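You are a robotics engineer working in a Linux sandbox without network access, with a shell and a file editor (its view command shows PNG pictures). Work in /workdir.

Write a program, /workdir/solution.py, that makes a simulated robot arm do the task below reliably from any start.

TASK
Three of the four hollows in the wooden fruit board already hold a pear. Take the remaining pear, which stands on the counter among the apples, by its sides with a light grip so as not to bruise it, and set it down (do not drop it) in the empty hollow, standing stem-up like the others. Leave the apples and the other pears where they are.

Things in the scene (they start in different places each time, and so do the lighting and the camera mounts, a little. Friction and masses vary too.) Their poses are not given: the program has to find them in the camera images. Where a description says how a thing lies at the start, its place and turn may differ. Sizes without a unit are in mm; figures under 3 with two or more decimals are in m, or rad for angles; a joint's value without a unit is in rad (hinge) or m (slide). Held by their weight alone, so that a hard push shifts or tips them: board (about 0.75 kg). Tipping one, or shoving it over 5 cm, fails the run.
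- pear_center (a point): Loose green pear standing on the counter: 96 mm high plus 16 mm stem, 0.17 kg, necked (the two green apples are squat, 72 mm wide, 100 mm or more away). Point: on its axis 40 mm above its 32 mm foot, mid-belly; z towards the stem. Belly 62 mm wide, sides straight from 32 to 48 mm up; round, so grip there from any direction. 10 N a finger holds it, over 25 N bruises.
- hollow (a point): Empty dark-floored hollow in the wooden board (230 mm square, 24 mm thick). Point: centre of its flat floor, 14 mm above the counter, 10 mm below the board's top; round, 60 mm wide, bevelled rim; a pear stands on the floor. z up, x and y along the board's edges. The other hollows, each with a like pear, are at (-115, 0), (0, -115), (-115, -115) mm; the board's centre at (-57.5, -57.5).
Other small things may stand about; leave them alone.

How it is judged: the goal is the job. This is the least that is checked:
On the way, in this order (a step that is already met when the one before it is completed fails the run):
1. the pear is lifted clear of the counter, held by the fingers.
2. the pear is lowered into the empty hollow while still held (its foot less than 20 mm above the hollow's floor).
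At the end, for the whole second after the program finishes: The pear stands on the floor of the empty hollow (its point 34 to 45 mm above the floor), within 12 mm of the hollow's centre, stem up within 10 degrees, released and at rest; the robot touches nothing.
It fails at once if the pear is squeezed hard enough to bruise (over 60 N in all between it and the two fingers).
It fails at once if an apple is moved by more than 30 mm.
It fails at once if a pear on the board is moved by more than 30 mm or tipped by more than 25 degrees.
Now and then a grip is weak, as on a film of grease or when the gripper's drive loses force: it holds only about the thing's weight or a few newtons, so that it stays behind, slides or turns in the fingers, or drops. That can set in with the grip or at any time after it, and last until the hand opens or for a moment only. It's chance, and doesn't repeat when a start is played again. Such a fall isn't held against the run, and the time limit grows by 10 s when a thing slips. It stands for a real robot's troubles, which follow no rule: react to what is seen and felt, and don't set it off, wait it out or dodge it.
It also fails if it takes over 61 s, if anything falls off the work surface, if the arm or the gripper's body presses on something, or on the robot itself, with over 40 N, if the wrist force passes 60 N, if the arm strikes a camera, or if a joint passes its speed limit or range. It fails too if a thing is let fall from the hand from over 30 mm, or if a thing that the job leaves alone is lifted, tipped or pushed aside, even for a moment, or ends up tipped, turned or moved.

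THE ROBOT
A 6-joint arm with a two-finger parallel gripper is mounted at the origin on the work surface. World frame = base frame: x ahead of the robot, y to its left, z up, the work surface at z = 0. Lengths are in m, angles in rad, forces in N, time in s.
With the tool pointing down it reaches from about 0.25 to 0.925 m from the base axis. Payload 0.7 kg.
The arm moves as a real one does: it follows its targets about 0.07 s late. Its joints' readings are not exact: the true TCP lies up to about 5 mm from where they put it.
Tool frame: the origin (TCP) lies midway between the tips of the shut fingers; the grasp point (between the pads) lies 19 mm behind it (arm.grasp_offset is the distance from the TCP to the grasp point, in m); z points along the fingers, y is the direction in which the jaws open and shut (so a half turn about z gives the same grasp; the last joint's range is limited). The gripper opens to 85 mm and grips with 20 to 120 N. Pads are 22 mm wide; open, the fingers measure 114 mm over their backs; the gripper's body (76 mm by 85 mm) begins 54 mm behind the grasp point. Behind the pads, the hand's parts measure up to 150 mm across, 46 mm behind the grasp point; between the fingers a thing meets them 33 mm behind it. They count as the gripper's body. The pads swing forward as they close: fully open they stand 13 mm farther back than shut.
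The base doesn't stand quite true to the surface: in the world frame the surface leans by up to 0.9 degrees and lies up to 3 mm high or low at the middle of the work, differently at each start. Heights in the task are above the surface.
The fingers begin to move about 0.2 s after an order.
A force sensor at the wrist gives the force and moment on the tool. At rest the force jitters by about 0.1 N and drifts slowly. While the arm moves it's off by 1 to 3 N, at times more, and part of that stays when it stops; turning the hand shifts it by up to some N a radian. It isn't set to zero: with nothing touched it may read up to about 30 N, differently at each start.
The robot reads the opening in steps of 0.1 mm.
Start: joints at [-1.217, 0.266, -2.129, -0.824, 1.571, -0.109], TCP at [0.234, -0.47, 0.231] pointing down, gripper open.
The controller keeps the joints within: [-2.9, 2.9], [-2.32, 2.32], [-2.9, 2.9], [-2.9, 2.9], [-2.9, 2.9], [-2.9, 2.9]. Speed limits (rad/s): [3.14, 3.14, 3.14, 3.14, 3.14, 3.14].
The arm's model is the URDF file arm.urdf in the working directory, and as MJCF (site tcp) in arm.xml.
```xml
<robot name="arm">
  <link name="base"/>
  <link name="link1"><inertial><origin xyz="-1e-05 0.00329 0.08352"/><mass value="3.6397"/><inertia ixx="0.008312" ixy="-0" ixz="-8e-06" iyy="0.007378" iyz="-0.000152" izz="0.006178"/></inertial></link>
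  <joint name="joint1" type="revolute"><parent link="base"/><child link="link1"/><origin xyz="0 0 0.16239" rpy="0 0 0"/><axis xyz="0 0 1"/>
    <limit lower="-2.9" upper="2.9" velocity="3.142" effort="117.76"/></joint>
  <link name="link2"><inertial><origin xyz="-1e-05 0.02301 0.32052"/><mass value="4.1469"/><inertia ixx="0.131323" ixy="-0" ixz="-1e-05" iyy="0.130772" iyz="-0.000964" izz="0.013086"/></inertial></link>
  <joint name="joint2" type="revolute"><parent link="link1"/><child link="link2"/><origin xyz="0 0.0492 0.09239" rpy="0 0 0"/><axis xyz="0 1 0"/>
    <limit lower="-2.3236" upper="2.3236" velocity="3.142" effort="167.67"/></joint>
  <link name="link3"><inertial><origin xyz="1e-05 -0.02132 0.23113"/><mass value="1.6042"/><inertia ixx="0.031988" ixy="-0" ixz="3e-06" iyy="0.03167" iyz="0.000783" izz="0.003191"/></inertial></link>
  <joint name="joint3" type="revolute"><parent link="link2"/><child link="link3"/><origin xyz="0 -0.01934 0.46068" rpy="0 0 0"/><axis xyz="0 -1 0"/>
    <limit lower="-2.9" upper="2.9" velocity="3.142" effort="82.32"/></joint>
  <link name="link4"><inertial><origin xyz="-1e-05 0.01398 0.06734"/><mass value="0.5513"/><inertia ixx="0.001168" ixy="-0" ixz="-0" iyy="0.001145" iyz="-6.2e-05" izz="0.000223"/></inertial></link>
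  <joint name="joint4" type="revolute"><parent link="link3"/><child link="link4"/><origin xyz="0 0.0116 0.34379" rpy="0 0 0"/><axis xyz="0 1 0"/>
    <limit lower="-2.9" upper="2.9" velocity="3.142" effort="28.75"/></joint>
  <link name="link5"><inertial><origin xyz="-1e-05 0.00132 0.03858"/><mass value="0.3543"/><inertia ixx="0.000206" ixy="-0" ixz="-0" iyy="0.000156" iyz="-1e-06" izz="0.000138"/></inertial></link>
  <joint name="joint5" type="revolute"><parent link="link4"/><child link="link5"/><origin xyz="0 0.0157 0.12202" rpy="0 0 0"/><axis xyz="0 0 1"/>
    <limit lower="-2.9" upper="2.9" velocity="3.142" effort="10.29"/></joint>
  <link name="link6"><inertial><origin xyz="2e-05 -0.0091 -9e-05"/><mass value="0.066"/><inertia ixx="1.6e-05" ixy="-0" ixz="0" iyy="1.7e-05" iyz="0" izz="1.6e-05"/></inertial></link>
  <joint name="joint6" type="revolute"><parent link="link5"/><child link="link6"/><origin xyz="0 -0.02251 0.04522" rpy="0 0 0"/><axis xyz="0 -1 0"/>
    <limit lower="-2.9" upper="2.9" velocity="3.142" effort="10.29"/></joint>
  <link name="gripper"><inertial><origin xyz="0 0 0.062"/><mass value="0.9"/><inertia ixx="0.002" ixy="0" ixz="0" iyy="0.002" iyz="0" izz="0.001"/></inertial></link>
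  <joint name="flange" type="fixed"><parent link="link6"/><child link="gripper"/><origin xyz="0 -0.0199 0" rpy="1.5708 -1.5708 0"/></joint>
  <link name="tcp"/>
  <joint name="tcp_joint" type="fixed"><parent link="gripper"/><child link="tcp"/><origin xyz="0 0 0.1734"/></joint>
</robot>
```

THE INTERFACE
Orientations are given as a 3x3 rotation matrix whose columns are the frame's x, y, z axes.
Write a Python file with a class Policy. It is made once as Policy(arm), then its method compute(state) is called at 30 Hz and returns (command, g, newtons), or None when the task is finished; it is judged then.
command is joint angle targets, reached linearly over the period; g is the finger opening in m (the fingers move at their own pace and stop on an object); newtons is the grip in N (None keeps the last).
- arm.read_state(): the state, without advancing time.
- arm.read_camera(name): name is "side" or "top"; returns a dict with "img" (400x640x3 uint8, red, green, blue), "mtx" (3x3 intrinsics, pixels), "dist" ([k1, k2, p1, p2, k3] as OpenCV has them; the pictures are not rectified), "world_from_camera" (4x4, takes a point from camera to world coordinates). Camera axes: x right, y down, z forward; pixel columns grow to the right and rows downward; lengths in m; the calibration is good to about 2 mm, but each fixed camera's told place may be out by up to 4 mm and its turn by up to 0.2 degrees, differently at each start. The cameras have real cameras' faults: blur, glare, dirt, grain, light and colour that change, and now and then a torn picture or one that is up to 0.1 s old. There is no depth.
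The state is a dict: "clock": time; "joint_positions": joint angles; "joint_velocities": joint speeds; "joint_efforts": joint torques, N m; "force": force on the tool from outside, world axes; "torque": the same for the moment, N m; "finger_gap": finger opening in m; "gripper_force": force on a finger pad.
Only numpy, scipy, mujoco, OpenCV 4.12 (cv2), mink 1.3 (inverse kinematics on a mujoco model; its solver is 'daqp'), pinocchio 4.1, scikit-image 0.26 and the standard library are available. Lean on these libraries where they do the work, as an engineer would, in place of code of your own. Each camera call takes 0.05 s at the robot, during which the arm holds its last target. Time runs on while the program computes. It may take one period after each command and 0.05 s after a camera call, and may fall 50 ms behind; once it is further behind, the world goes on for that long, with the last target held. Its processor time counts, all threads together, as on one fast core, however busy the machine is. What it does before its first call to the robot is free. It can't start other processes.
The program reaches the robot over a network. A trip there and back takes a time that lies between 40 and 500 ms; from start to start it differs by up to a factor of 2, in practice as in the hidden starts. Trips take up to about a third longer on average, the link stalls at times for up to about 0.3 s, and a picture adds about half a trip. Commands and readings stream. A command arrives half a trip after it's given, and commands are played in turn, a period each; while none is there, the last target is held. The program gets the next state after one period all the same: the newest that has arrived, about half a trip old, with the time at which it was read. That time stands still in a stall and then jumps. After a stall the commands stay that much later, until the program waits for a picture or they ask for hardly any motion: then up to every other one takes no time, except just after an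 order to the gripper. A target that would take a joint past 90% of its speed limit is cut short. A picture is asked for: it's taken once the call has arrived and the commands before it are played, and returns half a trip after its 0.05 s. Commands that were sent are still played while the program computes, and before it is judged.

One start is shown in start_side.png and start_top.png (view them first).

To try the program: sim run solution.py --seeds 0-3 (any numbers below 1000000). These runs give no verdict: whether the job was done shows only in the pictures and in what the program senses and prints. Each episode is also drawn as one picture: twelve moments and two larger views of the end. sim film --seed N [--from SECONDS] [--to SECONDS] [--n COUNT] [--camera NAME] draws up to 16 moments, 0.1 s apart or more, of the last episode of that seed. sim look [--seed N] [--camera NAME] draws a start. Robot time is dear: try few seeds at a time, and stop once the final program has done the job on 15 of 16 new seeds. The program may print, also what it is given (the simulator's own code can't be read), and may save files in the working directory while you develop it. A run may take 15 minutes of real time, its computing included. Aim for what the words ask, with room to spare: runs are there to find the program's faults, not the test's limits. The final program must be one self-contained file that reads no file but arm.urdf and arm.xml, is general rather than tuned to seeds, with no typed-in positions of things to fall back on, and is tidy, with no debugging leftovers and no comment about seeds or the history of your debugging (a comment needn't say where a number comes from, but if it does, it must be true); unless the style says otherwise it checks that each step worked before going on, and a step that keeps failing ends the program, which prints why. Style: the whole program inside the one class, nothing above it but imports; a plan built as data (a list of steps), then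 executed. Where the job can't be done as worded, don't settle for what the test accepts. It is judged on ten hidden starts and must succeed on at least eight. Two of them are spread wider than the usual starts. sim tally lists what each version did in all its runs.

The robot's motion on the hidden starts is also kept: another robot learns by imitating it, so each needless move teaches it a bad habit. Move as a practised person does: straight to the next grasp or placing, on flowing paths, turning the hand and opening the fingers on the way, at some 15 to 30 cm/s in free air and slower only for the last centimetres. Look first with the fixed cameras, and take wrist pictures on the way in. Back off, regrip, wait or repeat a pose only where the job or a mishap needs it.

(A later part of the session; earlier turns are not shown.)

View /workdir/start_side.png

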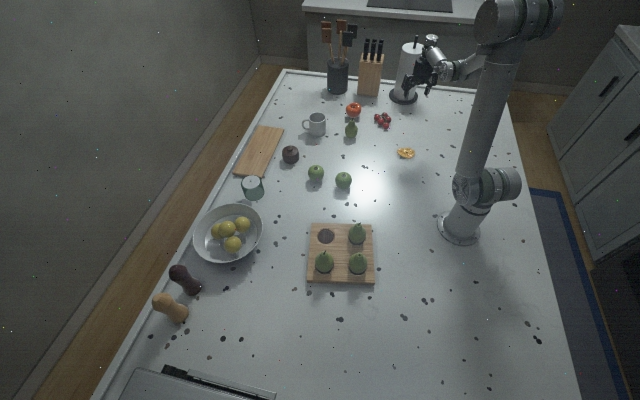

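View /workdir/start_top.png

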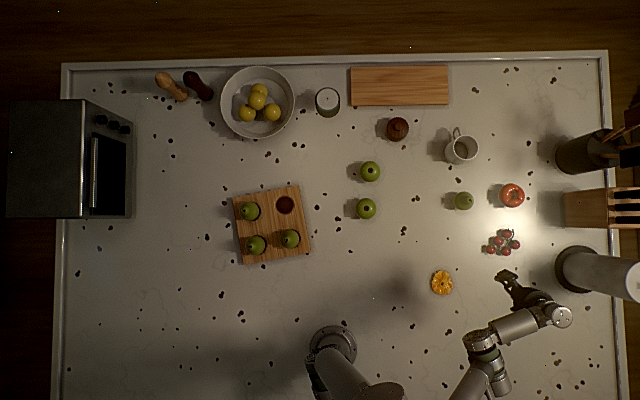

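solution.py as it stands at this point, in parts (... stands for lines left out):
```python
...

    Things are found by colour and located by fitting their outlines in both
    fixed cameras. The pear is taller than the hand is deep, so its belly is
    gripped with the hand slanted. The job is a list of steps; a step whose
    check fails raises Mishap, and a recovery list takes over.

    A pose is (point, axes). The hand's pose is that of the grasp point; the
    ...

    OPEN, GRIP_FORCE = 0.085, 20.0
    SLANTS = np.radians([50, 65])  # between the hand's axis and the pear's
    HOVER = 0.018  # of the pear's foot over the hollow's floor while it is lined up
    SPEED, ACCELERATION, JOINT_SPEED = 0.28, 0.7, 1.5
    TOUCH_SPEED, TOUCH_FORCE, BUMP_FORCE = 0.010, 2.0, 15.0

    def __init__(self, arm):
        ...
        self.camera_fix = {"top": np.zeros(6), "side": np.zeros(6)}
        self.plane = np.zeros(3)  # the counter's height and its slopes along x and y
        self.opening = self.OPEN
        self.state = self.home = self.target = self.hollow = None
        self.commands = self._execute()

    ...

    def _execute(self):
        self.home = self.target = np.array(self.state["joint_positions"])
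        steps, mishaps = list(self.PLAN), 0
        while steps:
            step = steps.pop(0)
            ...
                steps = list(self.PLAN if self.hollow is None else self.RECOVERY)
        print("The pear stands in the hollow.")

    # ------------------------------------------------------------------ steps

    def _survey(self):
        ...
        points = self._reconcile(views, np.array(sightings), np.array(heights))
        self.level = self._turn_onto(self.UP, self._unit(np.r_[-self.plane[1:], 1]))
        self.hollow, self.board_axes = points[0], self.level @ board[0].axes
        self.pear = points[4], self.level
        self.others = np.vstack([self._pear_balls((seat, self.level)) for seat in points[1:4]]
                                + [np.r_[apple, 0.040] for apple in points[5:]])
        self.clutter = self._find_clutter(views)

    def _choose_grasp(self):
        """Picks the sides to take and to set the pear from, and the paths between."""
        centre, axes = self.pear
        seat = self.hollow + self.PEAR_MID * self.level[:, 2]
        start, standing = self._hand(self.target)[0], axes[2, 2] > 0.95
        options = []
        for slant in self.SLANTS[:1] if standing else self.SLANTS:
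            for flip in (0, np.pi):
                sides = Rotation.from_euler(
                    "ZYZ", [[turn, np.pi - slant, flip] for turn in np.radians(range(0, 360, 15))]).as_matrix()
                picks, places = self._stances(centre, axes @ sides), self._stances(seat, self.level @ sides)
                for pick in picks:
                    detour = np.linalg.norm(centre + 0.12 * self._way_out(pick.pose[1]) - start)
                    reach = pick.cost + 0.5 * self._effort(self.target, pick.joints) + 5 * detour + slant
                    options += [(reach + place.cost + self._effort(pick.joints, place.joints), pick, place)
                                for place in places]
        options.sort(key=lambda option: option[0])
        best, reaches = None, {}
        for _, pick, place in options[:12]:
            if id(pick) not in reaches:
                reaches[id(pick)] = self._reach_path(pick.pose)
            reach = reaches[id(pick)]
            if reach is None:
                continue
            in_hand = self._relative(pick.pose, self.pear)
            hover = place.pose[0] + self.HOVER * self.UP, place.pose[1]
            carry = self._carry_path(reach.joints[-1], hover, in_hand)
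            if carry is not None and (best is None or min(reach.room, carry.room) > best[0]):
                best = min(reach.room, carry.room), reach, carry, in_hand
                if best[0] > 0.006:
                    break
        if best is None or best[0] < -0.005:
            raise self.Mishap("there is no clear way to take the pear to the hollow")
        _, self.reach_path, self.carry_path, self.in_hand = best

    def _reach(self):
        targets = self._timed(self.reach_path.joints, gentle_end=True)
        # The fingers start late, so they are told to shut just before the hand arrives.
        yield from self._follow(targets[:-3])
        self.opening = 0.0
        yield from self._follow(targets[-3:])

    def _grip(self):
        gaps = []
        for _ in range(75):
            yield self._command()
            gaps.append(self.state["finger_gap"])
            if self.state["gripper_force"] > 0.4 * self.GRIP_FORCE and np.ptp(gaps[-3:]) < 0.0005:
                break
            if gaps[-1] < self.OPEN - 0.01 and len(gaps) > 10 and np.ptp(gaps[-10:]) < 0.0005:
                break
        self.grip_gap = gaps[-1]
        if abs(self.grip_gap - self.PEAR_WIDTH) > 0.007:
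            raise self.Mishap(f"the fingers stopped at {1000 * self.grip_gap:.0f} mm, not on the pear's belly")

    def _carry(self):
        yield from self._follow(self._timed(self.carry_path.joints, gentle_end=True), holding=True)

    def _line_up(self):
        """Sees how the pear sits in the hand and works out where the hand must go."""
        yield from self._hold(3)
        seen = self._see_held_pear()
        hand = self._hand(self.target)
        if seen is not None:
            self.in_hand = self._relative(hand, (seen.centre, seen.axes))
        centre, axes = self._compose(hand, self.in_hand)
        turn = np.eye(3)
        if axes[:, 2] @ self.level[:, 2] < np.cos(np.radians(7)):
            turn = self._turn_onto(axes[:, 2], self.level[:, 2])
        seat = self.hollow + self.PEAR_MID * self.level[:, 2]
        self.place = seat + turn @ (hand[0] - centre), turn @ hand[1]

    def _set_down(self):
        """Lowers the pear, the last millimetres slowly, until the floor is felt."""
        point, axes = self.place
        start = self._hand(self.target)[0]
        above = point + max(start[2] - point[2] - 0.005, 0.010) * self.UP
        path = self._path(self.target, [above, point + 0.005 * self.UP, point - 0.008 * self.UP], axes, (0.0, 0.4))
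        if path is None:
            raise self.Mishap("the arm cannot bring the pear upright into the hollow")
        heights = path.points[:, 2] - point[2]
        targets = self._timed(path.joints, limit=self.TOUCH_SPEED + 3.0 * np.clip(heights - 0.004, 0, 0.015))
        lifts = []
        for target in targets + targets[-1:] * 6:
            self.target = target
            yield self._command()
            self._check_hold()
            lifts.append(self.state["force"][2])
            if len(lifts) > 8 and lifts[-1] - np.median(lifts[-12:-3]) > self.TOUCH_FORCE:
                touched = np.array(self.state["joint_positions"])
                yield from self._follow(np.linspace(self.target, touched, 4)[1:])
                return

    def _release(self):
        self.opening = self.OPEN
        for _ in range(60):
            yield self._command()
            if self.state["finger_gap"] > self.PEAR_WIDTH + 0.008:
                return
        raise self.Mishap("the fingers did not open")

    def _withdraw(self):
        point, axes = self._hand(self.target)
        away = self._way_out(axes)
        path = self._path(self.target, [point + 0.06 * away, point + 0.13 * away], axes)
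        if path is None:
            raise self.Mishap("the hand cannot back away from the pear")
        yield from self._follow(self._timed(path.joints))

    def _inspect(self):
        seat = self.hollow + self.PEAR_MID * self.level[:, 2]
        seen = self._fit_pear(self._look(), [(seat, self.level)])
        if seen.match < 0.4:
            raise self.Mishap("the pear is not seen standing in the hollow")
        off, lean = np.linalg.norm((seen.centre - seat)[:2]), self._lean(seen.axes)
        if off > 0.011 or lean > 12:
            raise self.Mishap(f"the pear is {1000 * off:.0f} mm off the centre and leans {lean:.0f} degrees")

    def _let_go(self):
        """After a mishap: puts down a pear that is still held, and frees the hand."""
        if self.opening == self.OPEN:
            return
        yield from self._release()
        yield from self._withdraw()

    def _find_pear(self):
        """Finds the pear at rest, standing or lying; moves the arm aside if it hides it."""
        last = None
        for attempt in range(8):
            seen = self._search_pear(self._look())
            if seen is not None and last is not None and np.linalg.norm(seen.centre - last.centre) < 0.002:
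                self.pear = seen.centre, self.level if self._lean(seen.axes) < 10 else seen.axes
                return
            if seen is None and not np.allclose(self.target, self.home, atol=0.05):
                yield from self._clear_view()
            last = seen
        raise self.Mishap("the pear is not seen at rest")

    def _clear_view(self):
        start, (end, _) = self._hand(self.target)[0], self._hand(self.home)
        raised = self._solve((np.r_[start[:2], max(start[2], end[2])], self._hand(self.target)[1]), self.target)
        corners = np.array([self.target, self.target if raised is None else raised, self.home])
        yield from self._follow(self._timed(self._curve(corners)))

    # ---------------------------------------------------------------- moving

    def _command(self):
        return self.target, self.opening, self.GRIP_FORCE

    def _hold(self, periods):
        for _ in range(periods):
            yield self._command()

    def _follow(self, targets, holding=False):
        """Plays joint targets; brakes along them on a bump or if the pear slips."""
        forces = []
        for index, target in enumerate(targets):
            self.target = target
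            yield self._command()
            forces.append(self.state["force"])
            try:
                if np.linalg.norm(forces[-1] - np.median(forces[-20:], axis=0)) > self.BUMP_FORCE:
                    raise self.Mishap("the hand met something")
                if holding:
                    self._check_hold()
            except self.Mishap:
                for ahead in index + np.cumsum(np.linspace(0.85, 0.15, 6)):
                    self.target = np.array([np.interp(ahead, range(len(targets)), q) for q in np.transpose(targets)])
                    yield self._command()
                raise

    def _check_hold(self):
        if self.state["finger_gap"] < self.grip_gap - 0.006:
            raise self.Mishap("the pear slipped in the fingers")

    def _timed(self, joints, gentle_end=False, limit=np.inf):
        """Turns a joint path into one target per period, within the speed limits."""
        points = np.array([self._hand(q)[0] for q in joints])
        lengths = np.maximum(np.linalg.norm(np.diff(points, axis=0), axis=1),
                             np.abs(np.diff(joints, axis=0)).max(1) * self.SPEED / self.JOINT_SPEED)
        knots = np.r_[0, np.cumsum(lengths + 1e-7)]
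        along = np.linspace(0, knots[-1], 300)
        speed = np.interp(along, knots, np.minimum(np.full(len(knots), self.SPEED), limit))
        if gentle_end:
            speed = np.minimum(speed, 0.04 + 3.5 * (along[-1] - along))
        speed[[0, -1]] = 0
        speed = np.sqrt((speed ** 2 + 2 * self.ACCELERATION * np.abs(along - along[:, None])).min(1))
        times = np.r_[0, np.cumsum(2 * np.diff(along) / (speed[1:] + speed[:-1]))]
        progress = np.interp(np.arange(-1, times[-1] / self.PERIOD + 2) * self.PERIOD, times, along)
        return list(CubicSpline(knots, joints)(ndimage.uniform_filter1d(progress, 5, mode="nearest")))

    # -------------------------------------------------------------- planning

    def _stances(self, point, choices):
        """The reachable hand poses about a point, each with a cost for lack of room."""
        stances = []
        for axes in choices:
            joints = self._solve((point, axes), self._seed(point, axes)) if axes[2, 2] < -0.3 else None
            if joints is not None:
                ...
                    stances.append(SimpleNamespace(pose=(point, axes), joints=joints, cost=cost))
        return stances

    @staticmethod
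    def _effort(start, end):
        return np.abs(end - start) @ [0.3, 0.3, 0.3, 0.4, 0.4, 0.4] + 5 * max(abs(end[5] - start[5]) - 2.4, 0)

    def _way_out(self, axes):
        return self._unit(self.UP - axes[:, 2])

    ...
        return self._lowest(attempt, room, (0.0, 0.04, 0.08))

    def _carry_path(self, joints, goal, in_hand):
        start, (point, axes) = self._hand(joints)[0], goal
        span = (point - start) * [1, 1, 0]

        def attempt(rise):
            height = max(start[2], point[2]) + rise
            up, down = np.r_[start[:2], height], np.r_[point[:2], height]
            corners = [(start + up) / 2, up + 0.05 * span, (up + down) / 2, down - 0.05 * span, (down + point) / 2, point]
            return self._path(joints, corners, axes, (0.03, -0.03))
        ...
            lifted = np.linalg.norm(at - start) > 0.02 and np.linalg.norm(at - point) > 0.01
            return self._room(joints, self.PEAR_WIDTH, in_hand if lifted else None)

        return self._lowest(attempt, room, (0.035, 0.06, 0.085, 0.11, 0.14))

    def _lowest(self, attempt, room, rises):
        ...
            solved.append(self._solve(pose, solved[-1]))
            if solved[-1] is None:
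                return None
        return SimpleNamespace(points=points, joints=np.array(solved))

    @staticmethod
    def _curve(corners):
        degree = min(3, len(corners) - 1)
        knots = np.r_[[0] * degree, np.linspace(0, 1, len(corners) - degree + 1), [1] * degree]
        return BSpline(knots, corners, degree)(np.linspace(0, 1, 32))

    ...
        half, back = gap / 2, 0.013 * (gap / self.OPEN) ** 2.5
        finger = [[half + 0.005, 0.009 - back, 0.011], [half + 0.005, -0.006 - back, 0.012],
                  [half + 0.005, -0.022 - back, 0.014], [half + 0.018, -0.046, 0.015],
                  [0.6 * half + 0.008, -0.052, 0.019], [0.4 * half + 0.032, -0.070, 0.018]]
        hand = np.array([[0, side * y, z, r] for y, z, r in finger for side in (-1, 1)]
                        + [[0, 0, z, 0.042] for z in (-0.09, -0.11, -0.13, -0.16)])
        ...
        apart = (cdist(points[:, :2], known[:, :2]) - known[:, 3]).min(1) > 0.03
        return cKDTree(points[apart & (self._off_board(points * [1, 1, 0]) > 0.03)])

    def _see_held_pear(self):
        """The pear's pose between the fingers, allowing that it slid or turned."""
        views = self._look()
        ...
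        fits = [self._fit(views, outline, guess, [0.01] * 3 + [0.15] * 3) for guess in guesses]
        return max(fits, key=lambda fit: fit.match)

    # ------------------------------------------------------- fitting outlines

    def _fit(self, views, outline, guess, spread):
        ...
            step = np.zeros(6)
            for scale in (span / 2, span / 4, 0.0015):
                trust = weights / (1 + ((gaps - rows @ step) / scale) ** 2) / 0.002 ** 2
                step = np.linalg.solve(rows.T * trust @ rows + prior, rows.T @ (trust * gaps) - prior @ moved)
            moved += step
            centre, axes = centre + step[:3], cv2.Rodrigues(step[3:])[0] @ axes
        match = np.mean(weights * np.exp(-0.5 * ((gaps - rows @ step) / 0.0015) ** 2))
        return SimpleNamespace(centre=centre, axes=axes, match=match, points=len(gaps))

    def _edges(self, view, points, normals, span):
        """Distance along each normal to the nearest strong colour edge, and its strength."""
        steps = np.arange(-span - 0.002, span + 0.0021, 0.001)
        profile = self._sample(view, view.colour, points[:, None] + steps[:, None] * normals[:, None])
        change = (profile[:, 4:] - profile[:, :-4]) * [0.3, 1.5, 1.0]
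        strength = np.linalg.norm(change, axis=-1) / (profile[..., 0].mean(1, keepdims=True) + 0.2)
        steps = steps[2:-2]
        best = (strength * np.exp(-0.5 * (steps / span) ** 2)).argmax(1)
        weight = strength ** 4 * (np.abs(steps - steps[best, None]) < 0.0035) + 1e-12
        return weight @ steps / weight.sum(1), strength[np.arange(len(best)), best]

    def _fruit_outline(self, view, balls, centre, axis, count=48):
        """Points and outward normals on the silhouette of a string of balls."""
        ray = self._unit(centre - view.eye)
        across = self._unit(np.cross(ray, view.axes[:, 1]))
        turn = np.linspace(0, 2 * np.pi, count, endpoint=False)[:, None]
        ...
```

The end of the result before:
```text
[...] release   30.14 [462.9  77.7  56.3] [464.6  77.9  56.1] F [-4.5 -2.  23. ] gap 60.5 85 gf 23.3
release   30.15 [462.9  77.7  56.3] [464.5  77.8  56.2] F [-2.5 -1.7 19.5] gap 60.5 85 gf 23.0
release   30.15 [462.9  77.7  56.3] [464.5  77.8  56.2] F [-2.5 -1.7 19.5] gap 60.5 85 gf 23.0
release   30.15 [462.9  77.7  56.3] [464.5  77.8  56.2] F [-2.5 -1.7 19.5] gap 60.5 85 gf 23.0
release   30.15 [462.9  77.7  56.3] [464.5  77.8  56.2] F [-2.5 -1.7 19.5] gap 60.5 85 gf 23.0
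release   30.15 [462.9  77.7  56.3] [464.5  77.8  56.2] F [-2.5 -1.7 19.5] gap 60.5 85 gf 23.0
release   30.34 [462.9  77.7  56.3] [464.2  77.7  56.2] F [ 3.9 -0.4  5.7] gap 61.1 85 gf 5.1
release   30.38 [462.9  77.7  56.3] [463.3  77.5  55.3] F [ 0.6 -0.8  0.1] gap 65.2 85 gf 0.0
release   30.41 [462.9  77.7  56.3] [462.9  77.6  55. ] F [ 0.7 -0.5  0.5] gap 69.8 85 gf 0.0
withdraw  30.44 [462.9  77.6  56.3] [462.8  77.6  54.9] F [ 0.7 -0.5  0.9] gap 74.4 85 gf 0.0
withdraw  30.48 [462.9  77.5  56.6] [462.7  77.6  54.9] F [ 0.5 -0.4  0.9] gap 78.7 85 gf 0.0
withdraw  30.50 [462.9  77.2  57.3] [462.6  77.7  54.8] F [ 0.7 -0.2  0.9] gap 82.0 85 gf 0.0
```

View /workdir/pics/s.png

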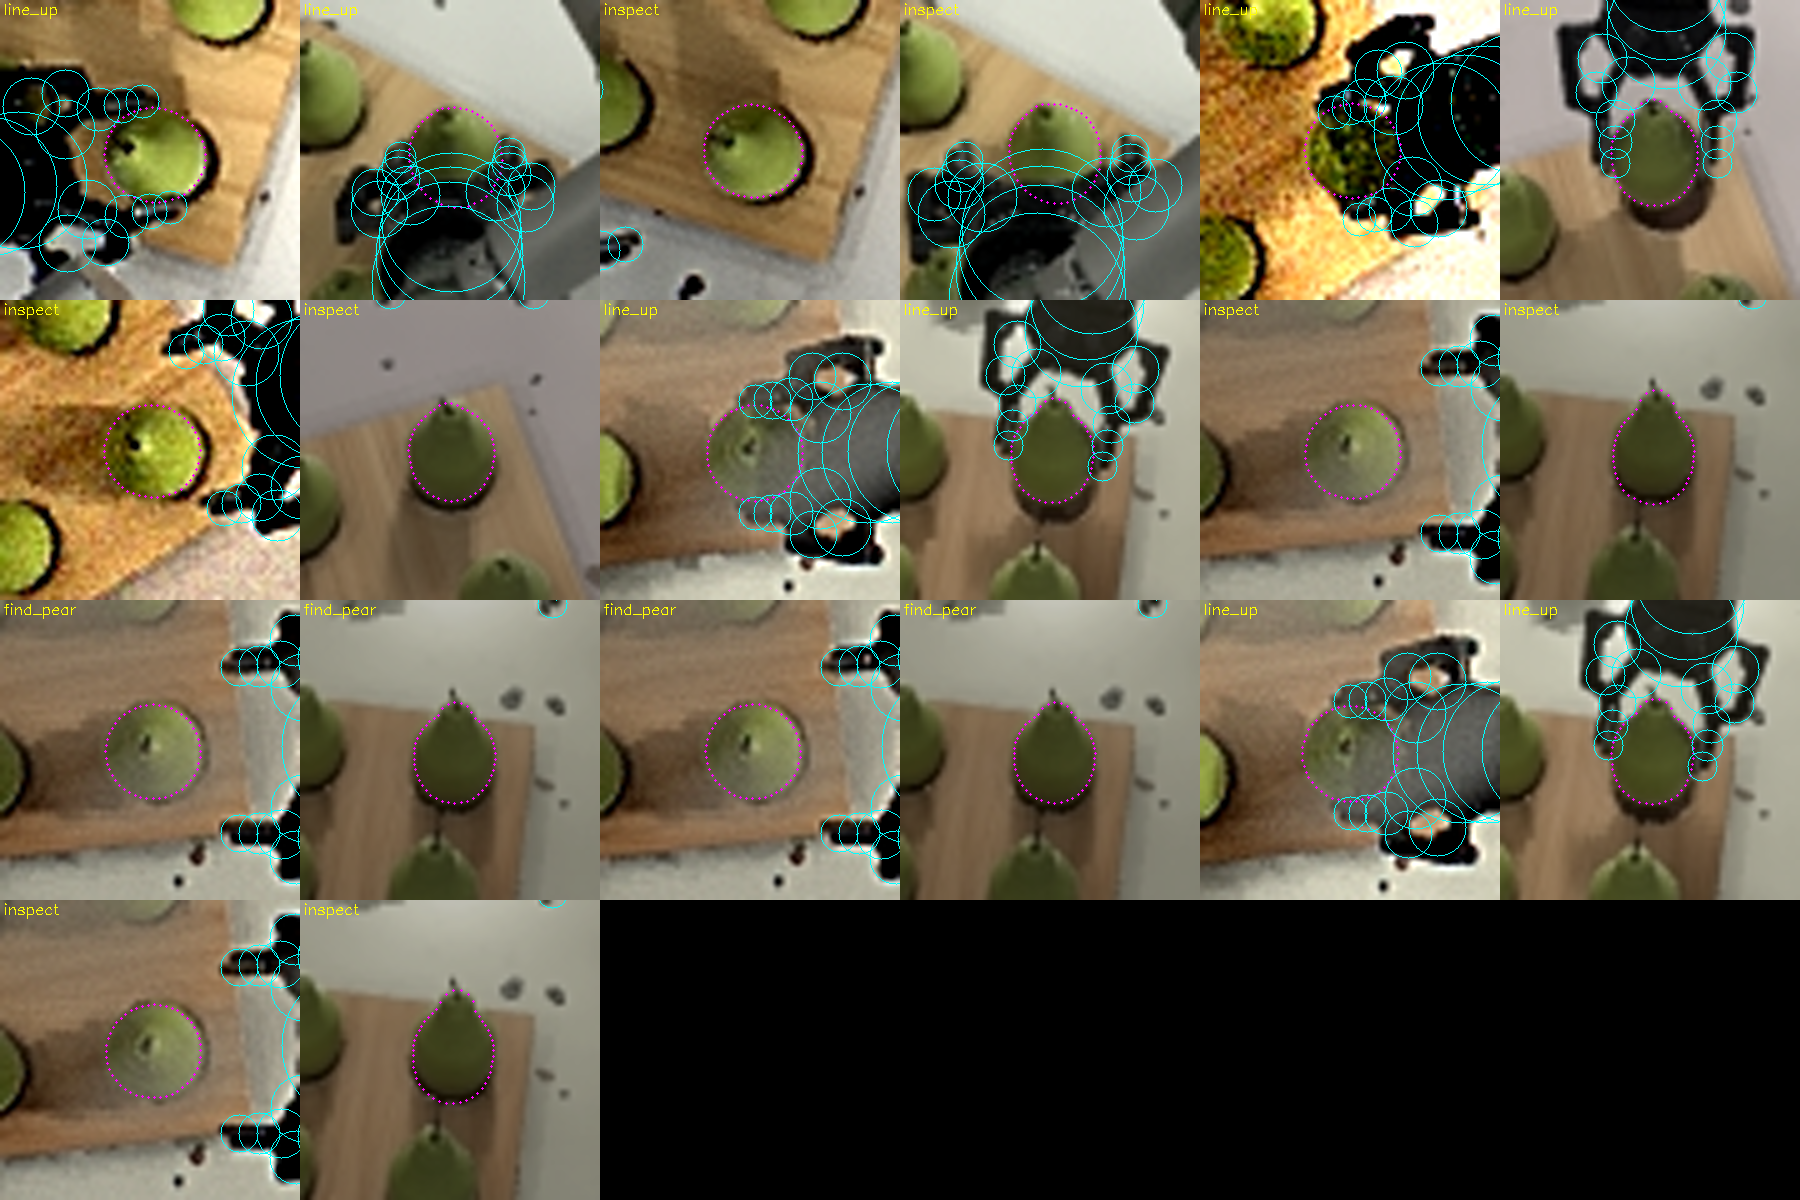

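```bash
cd /workdir; python - <<'E'
s=open('solution.py').read()
def between(a,b,new):
    global s
    i=s.index(a);j=s.index(b,i);s=s[:i]+new+s[j:]
def rep(a,b):
    global s
    assert s.count(a)==1,(a,s.count(a));s=s.replace(a,b)
between('    PLAN = [','    PERIOD =','''    PUT = ["carry", "line_up", "set_down", "release", "withdraw", "inspect"]
    TAKE = ["choose_grasp", "reach", "grip"] + PUT
    PLANS = {
        "start": ["survey"] + TAKE,
        "recover": ["take_stock"],
        "carry_on": PUT,
        "finish": ["release", "withdraw", "inspect"],
        "take_again": ["let_go", "find_pear"] + TAKE,
        "put_aside": ["choose_spot", "carry", "set_down", "release", "withdraw", "find_pear"] + TAKE,
    }
    ON_MISHAP = {"survey": "start", "carry": "recover", "line_up": "recover", "set_down": "recover",
                 "take_stock": "recover", "choose_spot": "recover"}
    MAX_MISHAPS = 6

''')
rep('''The job is a list of steps; a step whose
    check fails raises Mishap, and a recovery list takes over.''','''The job is a list of steps. A step whose check
    fails raises Mishap, and another list takes over; a step may also return
    the name of the list to go on with.''')
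rep("HOVER = 0.018","HOVER = 0.015")
rep("0.010, 2.0, 15.0","0.004, 2.5, 15.0")
rep("self.state = self.home = self.target = self.hollow = None","self.lowered = False  # whether the pear has been seen held inside the hollow\n        self.state = self.home = self.target = None")
between("        steps, mishaps =","    # ------------------------------------------------------------------ steps",'''        steps, mishaps = list(self.PLANS["start"]), 0
        while steps:
            step = steps.pop(0)
            try:
                switch = yield from getattr(self, "_" + step)() or ()
            except self.Mishap as mishap:
                mishaps += 1
                print(f"{self.state['clock']:.1f} s, {step}: {mishap}")
                if mishaps > self.MAX_MISHAPS:
                    print(f"Giving up after {mishaps} failed steps, the last being {step}.")
                    return
                switch = self.ON_MISHAP.get(step, "take_again")
            if switch:
                steps = list(self.PLANS[switch])
        print("The pear stands in the hollow.")

''')
rep('''        self.pear = points[4], self.level
''','''        self.seat = self.hollow + self.PEAR_MID * self.level[:, 2]
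        self.pear = points[4], self.level
        self.pear_green = self._at(self._fruit_chart(views, self.PEAR_MID), points[4])
''')
between("    def _choose_grasp","    # ---------------------------------------------------------------- moving",'''    def _choose_grasp(self):
        """Picks the sides to take and to set the pear from, and the paths between."""
        centre, axes = self.pear
        start, options = self._hand(self.target)[0], []
        for slant in self.SLANTS[:1] if self._lean(axes) < 15 else self.SLANTS:
            for flip in (0, np.pi):
                sides = self.TURNS @ Rotation.from_euler("YZ", [np.pi - slant, flip]).as_matrix()
                places = self._stances((self.seat, side) for side in self.level @ sides)
                for pick in self._stances((centre, side) for side in axes @ sides):
                    detour = np.linalg.norm(centre + 0.12 * self._way_out(pick.pose[1]) - start)
                    cost = pick.cost + 0.5 * self._effort(self.target, pick.joints) + 5 * detour + slant
                    pairs = [(cost + place.cost + self._effort(pick.joints, place.joints), pick, place)
                             for place in places]
                    options += sorted(pairs, key=lambda pair: pair[0])[:2]
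        best = None
        for _, pick, place in sorted(options, key=lambda option: option[0])[:16]:
            in_hand = self._relative(pick.pose, self.pear)
            reach = self._reach_path(pick.pose)
            carry = reach and self._carry_path(reach.joints[-1], place.pose, in_hand)
            if carry and (best is None or min(reach.room, carry.room) > best[0]):
                best = min(reach.room, carry.room), reach, carry, in_hand
                if best[0] > 0.006:
                    break
        if best is None or best[0] < -0.005:
            raise self.Mishap("there is no clear way to take the pear to the hollow")
        _, self.reach_path, self.carry_path, self.in_hand = best

    def _reach(self):
        targets = self._timed(self.reach_path.joints, 0.04 + 3.5 * self._to_go(self.reach_path))
        # The fingers start late, so they are told to shut just before the hand arrives.
        yield from self._follow(targets[:-3])
        self.opening = 0.0
        yield from self._follow(targets[-3:])

    def _grip(self):
        gaps, self.lowered = [], False
        for _ in range(60):
            yield from self._tick()
            gaps.append(self.state["finger_gap"])
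            firm = self.state["gripper_force"] > 0.5 * self.GRIP_FORCE
            if len(gaps) > 8 and gaps[-1] < self.OPEN - 0.01 and np.ptp(gaps[-2 if firm else -8:]) < 0.0005:
                break
        self.grip_gap = gaps[-1]
        if abs(self.grip_gap - self.PEAR_WIDTH) > 0.007:
            raise self.Mishap(f"the fingers stopped at {1000 * self.grip_gap:.0f} mm, not on the pear's belly")
        if not firm:
            raise self.Mishap("the grip is weak")

    def _carry(self):
        to_go = self._to_go(self.carry_path)
        limit = np.minimum(0.04 + 3.5 * to_go, 0.08 + 2.5 * (to_go[0] - to_go))
        yield from self._follow(self._timed(self.carry_path.joints, limit), holding=True)

    def _line_up(self):
        """Sees how the pear sits in the hand and works out where the hand must go."""
        for _ in range(3):
            yield self._command()
        seen = self._see_held_pear([0, 0.014])
        self._check_hold()
        point, axes = self._hand(self.target)
        centre, pear_axes = self._compose((point, axes), self.in_hand)
        if self._lean(pear_axes) > 15:
            raise self.Mishap(f"the pear leans {self._lean(pear_axes):.0f} degrees in the fingers")
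        self.lowered = seen is not None and centre[2] - self.seat[2] < 0.019
        self.doubt = 0.007 if seen is None else 0.0015 + min(seen.height_doubt, 0.005)
        # A leaning pear rights itself about its foot, so the aim is taken low on its axis.
        self.place = point + self.seat - centre + 0.02 * (pear_axes[:, 2] - self.level[:, 2]), axes

    def _set_down(self):
        """Lowers the pear, the last millimetres slowly, until its support is felt."""
        point, axes = self.place
        height = max(self._hand(self.target)[0][2] - point[2], 0.002)
        path = self._path(self.target, [point + z * self.UP for z in (0.7 * height, 0, -0.003 - self.doubt)], axes)
        if path is None:
            raise self.Mishap("the arm cannot lower the pear")
        limit = self.TOUCH_SPEED + 5 * np.clip(path.points[:, 2] - point[2] - self.doubt, 0, 0.01)
        targets = self._timed(path.joints, limit)
        lifts = [self.state["force"][2]]
        for self.target in targets + targets[-1:] * 6:
            yield from self._tick()
            self._check_hold()
            joints = np.array(self.state["joint_positions"])
            here = self._hand(joints)[0]
            early = here[2] - point[2] > self.doubt + 0.002
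            if self.state["force"][2] - np.median(lifts) > self.TOUCH_FORCE * (2 if early else 1):
                # The targets have run ahead of the touch; going back takes the load off the pear.
                eased = self._solve((here + 0.0007 * self.UP, axes), joints)
                self.target = joints if eased is None else eased
                return
            lifts.append(self.state["force"][2])

    def _release(self):
        self.opening = self.OPEN
        for _ in range(60):
            yield from self._tick()
            if self.state["finger_gap"] > self.PEAR_WIDTH + 0.004:
                return
        raise self.Mishap("the fingers did not open")

    def _withdraw(self):
        point, axes = self._hand(self.target)
        away = self._way_out(axes)
        path = self._path(self.target, [point + 0.06 * away, point + 0.12 * away], axes)
        if path is None:
            raise self.Mishap("the hand cannot back away from the pear")
        yield from self._follow(self._timed(path.joints), guarded=False)

    def _inspect(self):
        for _ in range(2):
            seen = self._fit_pear(self._look(), [(self.seat, self.level)], [0.01, 0.01, 0.001], 0.06)
            off, lean = np.linalg.norm((seen.centre - self.seat)[:2]), self._lean(seen.axes)
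            if seen.match > 0.45 and off < 0.011 and lean < 12:
                return
        raise self.Mishap(f"the pear is not seen upright in the hollow (match {seen.match:.2f}, "
                          f"{1000 * off:.0f} mm off centre, leaning {lean:.0f} degrees)")

    # --------------------------------------------------- steps after a mishap

    def _take_stock(self):
        """Finds out whether the pear still hangs in the fingers, and how to go on."""
        gaps = []
        while len(gaps) < 6 or (np.ptp(gaps[-6:]) > 0.0005 and len(gaps) < 45):
            yield from self._tick()
            gaps.append(self.state["finger_gap"])
        if self.lowered:
            return "finish"
        if gaps[-1] < 0.002:
            return "take_again"
        seen = self._see_held_pear([0, 0.015, 0.03, 0.045, 0.06])
        self.grip_gap = self.state["finger_gap"]
        pear = self._compose(self._hand(self.target), self.in_hand)
        foot = pear[0] - self.PEAR_MID * self.UP
        if self.grip_gap < 0.002 or (seen is not None and foot[2] - self._surface(foot) < 0.008):
            return "take_again"
        hand = self._relative(self.in_hand, (np.zeros(3), np.eye(3)))
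        places = self._stances(self._compose((self.seat, axes), hand) for axes in self.level @ self.TURNS)
        for place in sorted(places, key=lambda p: p.cost + self._effort(self.target, p.joints))[:4]:
            path = self._carry_path(self.target, place.pose, self.in_hand)
            if path and path.room > 0:
                self.carry_path = path
                return "carry_on"
        return "put_aside"

    def _choose_spot(self):
        """Picks bare counter nearby for a pear that cannot be stood up as it is held."""
        point, axes = self._hand(self.target)
        pear = self._compose((point, axes), self.in_hand)
        balls = self._pear_balls(pear)[:-1]
        spots = self.grid[::4, ::4].reshape(-1, 3)
        free = np.min([cdist(spots[:, :2], self.others[:, :2]).min(1) - 0.04, self._off_board(spots),
                       self.clutter.query(spots)[0]], axis=0)
        cost = np.linalg.norm(spots - pear[0], axis=1) - 3 * np.minimum(free, 0.12)
        for spot in spots[np.argsort(cost)[:60:5]]:
            shift = np.r_[(spot - pear[0])[:2], self._surface(spot) - (balls[:, 2] - balls[:, 3]).min()]
            path = self._carry_path(self.target, (point + shift, axes), self.in_hand)
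            if path and path.room > 0:
                self.carry_path, self.place, self.doubt = path, (point + shift, axes), 0.008
                return
        raise self.Mishap("there is no room to put the pear down")

    def _let_go(self):
        """Opens the hand, and draws it back if it is low enough to be about the pear."""
        yield from self._release()
        if self._hand(self.target)[0][2] < 0.12:
            yield from self._withdraw()

    def _find_pear(self):
        """Finds the pear at rest, standing or lying; moves the arm aside if it hides it."""
        last, misses = None, 0
        for _ in range(10):
            seen = self._search_pear(self._look())
            if seen and last and np.linalg.norm(seen.centre - last.centre) < 0.002:
                x, y, z = seen.axes[:, 2]
                leaning = Rotation.from_euler("ZY", [np.arctan2(y, x), np.arccos(min(z, 1))]).as_matrix()
                self.pear = seen.centre, self.level if self._lean(seen.axes) < 15 else leaning
                return
            last, misses = seen, 0 if seen else misses + 1
            if misses == 2 and not np.allclose(self.target, self.home, atol=0.05):
                yield from self._clear_view()
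        raise self.Mishap("the pear is not seen at rest")

    def _clear_view(self):
        """Goes back over everything to the starting posture, which hides nothing."""
        (point, axes), height = self._hand(self.target), self._hand(self.home)[0][2]
        raised = self._solve((np.r_[point[:2], max(point[2] + 0.02, height)], axes), self.target)
        corners = np.array([self.target, self.target if raised is None else raised, self.home])
        yield from self._follow(self._timed(self._curve(corners)))

''')
rep("    HOVER =",'''    TURNS = Rotation.from_euler("z", np.arange(0, 360, 15)[:, None], degrees=True).as_matrix()
    HOVER =''')
between("    def _hold(","    def _follow",'''    def _tick(self):
        """Holds the target until a new state has arrived."""
        clock = self.state["clock"]
        yield self._command()
        while self.state["clock"] <= clock:
            yield self._command()

''')
rep("def _follow(self, targets, holding=False):","def _follow(self, targets, guarded=True, holding=False):")
rep("if np.linalg.norm(forces[-1]","if guarded and np.linalg.norm(forces[-1]")
rep("self.grip_gap - 0.006","self.grip_gap - 0.004")
rep("def _timed(self, joints, gentle_end=False, limit=np.inf):",'''@staticmethod
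    def _to_go(path):
        return path.along[-1] - path.along

    def _timed(self, joints, limit=np.inf):''')
rep('''        if gentle_end:
            speed = np.minimum(speed, 0.04 + 3.5 * (along[-1] - along))
''','')
rep("SimpleNamespace(points=points, joints=np.array(solved))","SimpleNamespace(points=points, along=along, joints=np.array(solved))")
rep('''    def _stances(self, point, choices):
        """The reachable hand poses about a point, each with a cost for lack of room."""
        stances = []
        for axes in choices:''','''    def _stances(self, poses):
        """Those hand poses that can be taken up, each with a cost for lack of room."""
        stances = []
        for point, axes in poses:''')
rep('''        start, (point, axes) = self._hand(joints)[0], goal
        span''','''        """Up, over and down to where the pear hovers above its goal."""
        start, point, axes = self._hand(joints)[0], goal[0] + self.HOVER * self.UP, goal[1]
        span''')
rep('''            height = max(start[2], point[2]) + rise
''','''            height = max(start[2] + 0.01, point[2] + rise)
''')
rep("(0.035, 0.06, 0.085, 0.11, 0.14)","(0.05, 0.07, 0.09, 0.115, 0.14, 0.17)")
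rep("[0.4 * half + 0.032, -0.070, 0.018]]","[0.3 * half + 0.042, -0.078, 0.019]]")
between("    def _see_held_pear","    # ------------------------------------------------------- fitting outlines",'''    def _see_held_pear(self, slides):
        """Updates the pear's pose in the hand, allowing that it slid down or turned."""
        views = self._look()
        hand = self._hand(self.target)
        centre, axes = self._compose(hand, self.in_hand)
        seen = self._fit_pear(views, [(centre, axes)], [0.005] * 3, 0.1)
        if seen.match < 0.7 or self._lean(seen.axes) > 8:
            turns = Rotation.from_rotvec(np.radians(range(-100, 101, 20))[:, None] * hand[1][:, 1]).as_matrix()
            guesses = [(centre - turn @ axes[:, 2] * slide, turn @ axes) for slide in slides for turn in turns]
            other = self._fit_pear(views, guesses, [0.005] * 3, 0.1)
            if other.match > seen.match + 0.07:
                seen = other
        if seen.match < 0.45:
            return None
        self.in_hand = self._relative(hand, (seen.centre, seen.axes))
        return seen

    def _search_pear(self, views):
        """The pear wherever it is, in any attitude; None unless it is in plain view."""
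        attitudes = [np.eye(3)] + list(Rotation.from_euler(
            "ZY", [[turn, lean] for turn in range(0, 360, 30) for lean in (45, 95)], degrees=True).as_matrix())
        chart = np.maximum(self._fruit_chart(views, 0.035), self._fruit_chart(views, 0.055))
        to_others = cdist(self.grid[..., :2].reshape(-1, 2), self.others[:, :2]).min(1).reshape(chart.shape)
        chart[(to_others < 0.045) | (chart < 0.3 * self.pear_green)] = 0
        for spot in self._peaks(chart, 0.04, 3):
            centre = spot + (self._surface(spot) + (0.033 if self._off_board(spot) else 0.055)) * self.UP
            seen = self._fit_pear(views, [(centre - 0.005 * axes[:, 2], axes) for axes in attitudes], [0.01] * 3, 0.2)
            if seen.match > 0.55 and seen.points > 60 and cdist([seen.centre], self.others[:, :3]).min() > 0.035:
                return seen
        return None

    def _fit_pear(self, views, guesses, shift, turn):
        """The best fit of the pear's unhidden outline, started from each guessed pose."""
        blocking = np.vstack([self.others, self._robot_balls(self.target, self.state["finger_gap"])])

        def outline(view, centre, axes):
            points, normals = self._fruit_outline(view, self.PEAR, centre, axes[:, 2])
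            rays = self._unit(points + 0.002 * normals - view.eye)
            offsets = blocking[:, :3] - view.eye
            depth = rays @ offsets.T
            hidden = (((offsets ** 2).sum(1) - depth ** 2 < blocking[:, 3] ** 2)
                      & (depth < np.linalg.norm(centre - view.eye) + 0.02)).any(1)
            return points[~hidden], normals[~hidden]

        fits = [self._fit(views, outline, guess, shift + [turn] * 3) for guess in guesses]
        return max(fits, key=lambda fit: fit.match)

''')
rep('''                step = np.linalg.solve(rows.T * trust @ rows + prior, rows.T @ (trust * gaps) - prior @ moved)
''','''                doubt = np.linalg.inv(rows.T * trust @ rows + prior)
                step = doubt @ (rows.T @ (trust * gaps) - prior @ moved)
''')
rep("match=match, points=len(gaps))","match=match, points=len(gaps), height_doubt=doubt[2, 2] ** 0.5)")
between("    def _edges","        weight = strength ** 4",'''    def _edges(self, view, points, normals, span):
        """Distance along each normal to a strong colour edge, and its strength.

        Near edges are preferred, and so are edges where green ends.
        """
        steps = np.arange(-span - 0.002, span + 0.0021, 0.001)
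        probes = points[:, None] + steps[:, None] * normals[:, None]
        profile, green = self._sample(view, view.colour, probes), self._sample(view, view.green, probes)
        change = (profile[:, 4:] - profile[:, :-4]) * [0.3, 1.5, 1.0]
        strength = np.linalg.norm(change, axis=-1) / (profile[..., 0].mean(1, keepdims=True) + 0.2)
        fading = np.maximum(green[:, :-4] - green[:, 4:], 0) / (green.max(1, keepdims=True) + 0.03)
        steps = steps[2:-2]
        best = (strength * (0.1 + fading) * np.exp(-0.5 * (steps / span) ** 2)).argmax(1)
''')
open('solution.py','w').write(s)
w=open('dev/wrap.txt').read().replace("set(s.PLAN+s.RECOVERY)","set(sum(s.PLANS.values(),[]))").replace("'match %.2f n %d lean %.0f'%(f.match,f.points,s._lean(f.axes))","'match %.2f n %d lean %.0f dz %.1f'%(f.match,f.points,s._lean(f.axes),getattr(f,'height_doubt',0)*1e3)").replace("'pear')","'pear','seat','pear_green')")
open('dev/wrap.txt','w').write(w)
E
cat > dev/refit.py <<'E'
import pickle,sys,numpy as np
sys.path.insert(0,'.')
from solution import *
np.set_printoptions(precision=1,suppress=True,linewidth=200)
class A: grasp_offset=.0187
P=Policy(A)
for fn in sys.argv[1:]:
  L=pickle.load(open(fn,'rb'));vars(P).update(L['vars']);seat=P.hollow+.04*P.level[:,2];S=L['shots']
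  for i in range(2,len(S),2):
    step,_,_,P.target,gap=S[i];P.state={'finger_gap':gap}
    V=[P._develop(x[1],x[2]) for x in S[i:i+2]]
    if step=='line_up': f=P._fit_pear(V,[(P._hand(P.target)[0],P.level)],[.005]*3,.1)
    elif step=='inspect' : f=P._fit_pear(V,[(seat,P.level)],[.01,.01,.001],.06)
    else: continue
    print(step,'%.2f %d lean %.0f dz %.1f'%(f.match,f.points,P._lean(f.axes),f.height_doubt*1e3),(f.centre-seat)*1e3)
E
export OMP_NUM_THREADS=1; python dev/refit.py logs/*; python dev/tp.py
```

```text
line_up 0.77 50 lean 1 dz 1.7 [-0.8 -1.6 16.3]
inspect 0.82 73 lean 2 dz 0.8 [ 0.4  1.6 -0.3]
line_up 0.78 51 lean 2 dz 1.5 [ 9.3 -2.5 18.5]
inspect 0.81 96 lean 1 dz 0.7 [ 0.2 -0.4 -0.2]
line_up 0.90 49 lean 1 dz 1.1 [ 2.3  1.7 19.6]
inspect 0.84 96 lean 2 dz 0.7 [ 1.1 -1.2  0.5]
line_up 0.90 50 lean 1 dz 1.1 [ 2.1  1.5 18.1]
inspect 0.83 96 lean 2 dz 0.7 [ 1.1 -1.5  0.3]
line_up 0.90 49 lean 0 dz 1.1 [ 2.4  1.4 19.1]
inspect 0.83 96 lean 2 dz 0.7 [ 1.  -1.4  0.4]
line_up 0.91 50 lean 1 dz 1.1 [ 2.   1.8 18. ]
inspect 0.85 96 lean 2 dz 0.7 [ 2.1 -1.6  0.5]
0 t 0.21 0.08 plane [ 0.5 -0.7  5.6] az -105  -45 room [ 27.7   7.7  17.7  12.5  31.6  17.1  15.  100. ] top 0.121 T 2.4 2.4 [-1.4  0.7 -1.4] [-1.6  0.7 -1.7]
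1 t 0.20 0.13 plane [-0.3  2.6 10.9] az   30  105 room [ 31.6  13.6  21.6   7.   31.6  16.8  33.3 100. ] top 0.186 T 1.8 3.3 [-1.5  2.4  1.4] [-1.2  2.4  1.3]
2 t 0.20 0.11 plane [ 0.1  0.1 13.9] az   60   90 room [31.6 13.5 17.  11.2 31.6  6.9 28.9 43. ] top 0.160 T 2.1 2.0 [-1.3  2.4  1.1] [-1.3  2.4  1.1]
3 t 0.20 0.14 plane [-0.3  3.4  0.3] az  105 -150 room [ 31.6  12.3  26.1  10.5  31.6   4.1  28.2 100. ] top 0.209 T 2.8 3.0 [-0.2  2.2  0.7] [0.1 1.6 0. ]
4 t 0.20 0.12 plane [-0.1 -2.5  0.5] az   90  120 room [31.6 15.  17.   2.5 31.6 21.7 28.1 14. ] top 0.159 T 2.4 1.9 [-0.3  2.2  0.7] [-0.2  2.2  0.6]
5 t 0.19 0.12 plane [ 0.  -1.7  2. ] az -120 -135 room [ 20.  -10.   13.4   0.   20.  -11.2  28.1  -7.1] top 0.139 T 2.5 2.3 [-0.9  0.8 -1.1] [ 0.2  1.2 -0.3]
6 t 0.17 0.08 plane [ 0.1 -0.8 11.9] az  105  150 room [ 30.6  10.4  17.7   9.4  30.6   4.1  36.6 100. ] top 0.123 T 2.5 2.6 [-0.1  2.1  0.5] [-0.   2.1  0.5]
7 t 0.20 0.12 plane [-0.1  1.5  9.2] az   75  135 room [31.6 18.9 21.6  9.8 31.6 37.1 36.6 64.5] top 0.185 T 1.6 2.8 [-0.5  2.2  0.6] [-0.4  2.1  0.6]
8 t 0.21 0.16 plane [-0.6 -4.2  3.5] az -120  -75 room [ 25.7   3.   26.1  15.6  31.6 -13.3  28.8 100. ] top 0.210 T 2.8 3.1 [-0.6  0.8 -1. ] [-0.6  0.9 -0.8]
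9 t 0.19 0.12 plane [-0.3 -5.3  8.9] az   75  120 room [31.6 19.2 17.  11.1 31.6 32.9 36.4 28.3] top 0.159 T 2.6 1.9 [-0.9  2.4  1.2] [-0.5  2.2  0.6]
10 t 0.21 0.17 plane [ 0.3 -3.5  2.5] az -120  -75 room [ 25.4 -11.1  26.1   9.8  31.6 -14.5  28.  100. ] top 0.210 T 2.6 3.2 [-0.7  0.8 -1.1] [-0.6  0.8 -0.9]
11 t 0.21 0.13 plane [ 0.  -0.4 -2.3] az   45  105 room [ 31.6  19.4  21.6   4.5  31.6  32.   27.9 100. ] top 0.184 T 1.6 3.2 [-1.   2.4  1. ] [-1.3  2.4  1.2]
12 t 0.18 0.10 plane [-0.1 -0.4  9.6] az  -75 -105 room [27.9 11.6  9.8  8.4 27.9 29.5  9.2 58.5] top 0.120 T 3.0 1.8 [-1.9  0.7  1.3] [-0.4  0.9  2.4]
13 t 0.20 0.14 plane [0.4 0.4 1.3] az  -75  -45 room [ 30.9  10.9  21.6  12.9  31.6 -10.7  28.7 100. ] top 0.185 T 3.1 2.4 [-1.7  0.7  1.4] [-1.4  0.7  1.6]
14 t 0.19 0.08 plane [ 0.1 -5.2  3.4] az   75   90 room [31.6 21.  17.7 12.6 31.6 22.8 28.  75.9] top 0.120 T 3.1 1.7 [-1.1  2.4 -1.6] [-1.5  2.4 -1.6]
15 t 0.20 0.27 plane [ 0.  -0.7 -4.8] az  -75   75 room [27.2 12.  13.4  9.4 27.2 -1.9 30.2 13.9] top 0.138 T 2.8 2.6 [-2.1  0.7  1.3] [-1.9  2.4 -1.1]
16 t 0.21 0.13 plane [0.9 1.1 9.8] az   90  135 room [31.6 16.  21.6  4.4 31.6 45.9 27.9 42.9] top 0.186 T 1.8 2.7 [-0.3  2.1  0.5] [0.  2.1 0.5]
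17 t 0.19 0.12 plane [-0.3  1.6  4. ] az -120  120 room [ 23.2   1.3  17.    0.3  23.2 -18.4  28.1 100. ] top 0.159 T 2.6 2.4 [-1.1  0.7 -1.2] [-0.6  2.2  0.7]
18 t 0.19 0.14 plane [ 0.3  0.8 -2.7] az -150 -150 room [ 31.4   0.2  21.6   9.4  31.4 -13.1  28.7 100. ] top 0.184 T 2.5 2.8 [-0.5  0.9 -0.6] [ 0.3  1.4 -0.1]
19 t 0.21 0.12 plane [0.5 1.2 4.1] az   60  105 room [ 31.6  11.2  21.6  14.1  31.6  12.6  29.1 100. ] top 0.185 T 2.4 2.3 [-1.7  2.4  1.4] [-1.5  2.4  1.2]
20 t 0.19 0.13 plane [ 0.   0.5 -2.8] az  150 -165 room [ 25.7   5.7  26.1   9.7  26.4  18.9  29.3 100. ] top 0.208 T 2.4 3.1 [0.2 1.6 0. ] [0.2 1.7 0.1]
21 t 0.19 0.12 plane [-0.2 -0.3 -0.2] az  105 -120 room [29.8 15.9 21.6  4.4 29.8 -5.4 28.9 73.3] top 0.184 T 2.1 3.2 [-0.3  2.   0.4] [ 0.3  1.3 -0.3]
22 t 0.21 0.09 plane [ 0.2 -0.3  2.6] az  180  120 room [27.1  7.9 13.4  7.6 27.1  7.3 28.2 72.7] top 0.140 T 2.2 2.1 [-0.1  1.2 -0.3] [-0.4  2.2  0.7]
23 t 0.19 0.11 plane [-0.1 -4.3  2.6] az   45   75 room [24.5 23.9 17.   3.6 24.5 20.9 36.6 36.8] top 0.159 T 2.4 1.9 [-2.1  2.4 -1.3] [-1.8  2.4 -1.4]
```

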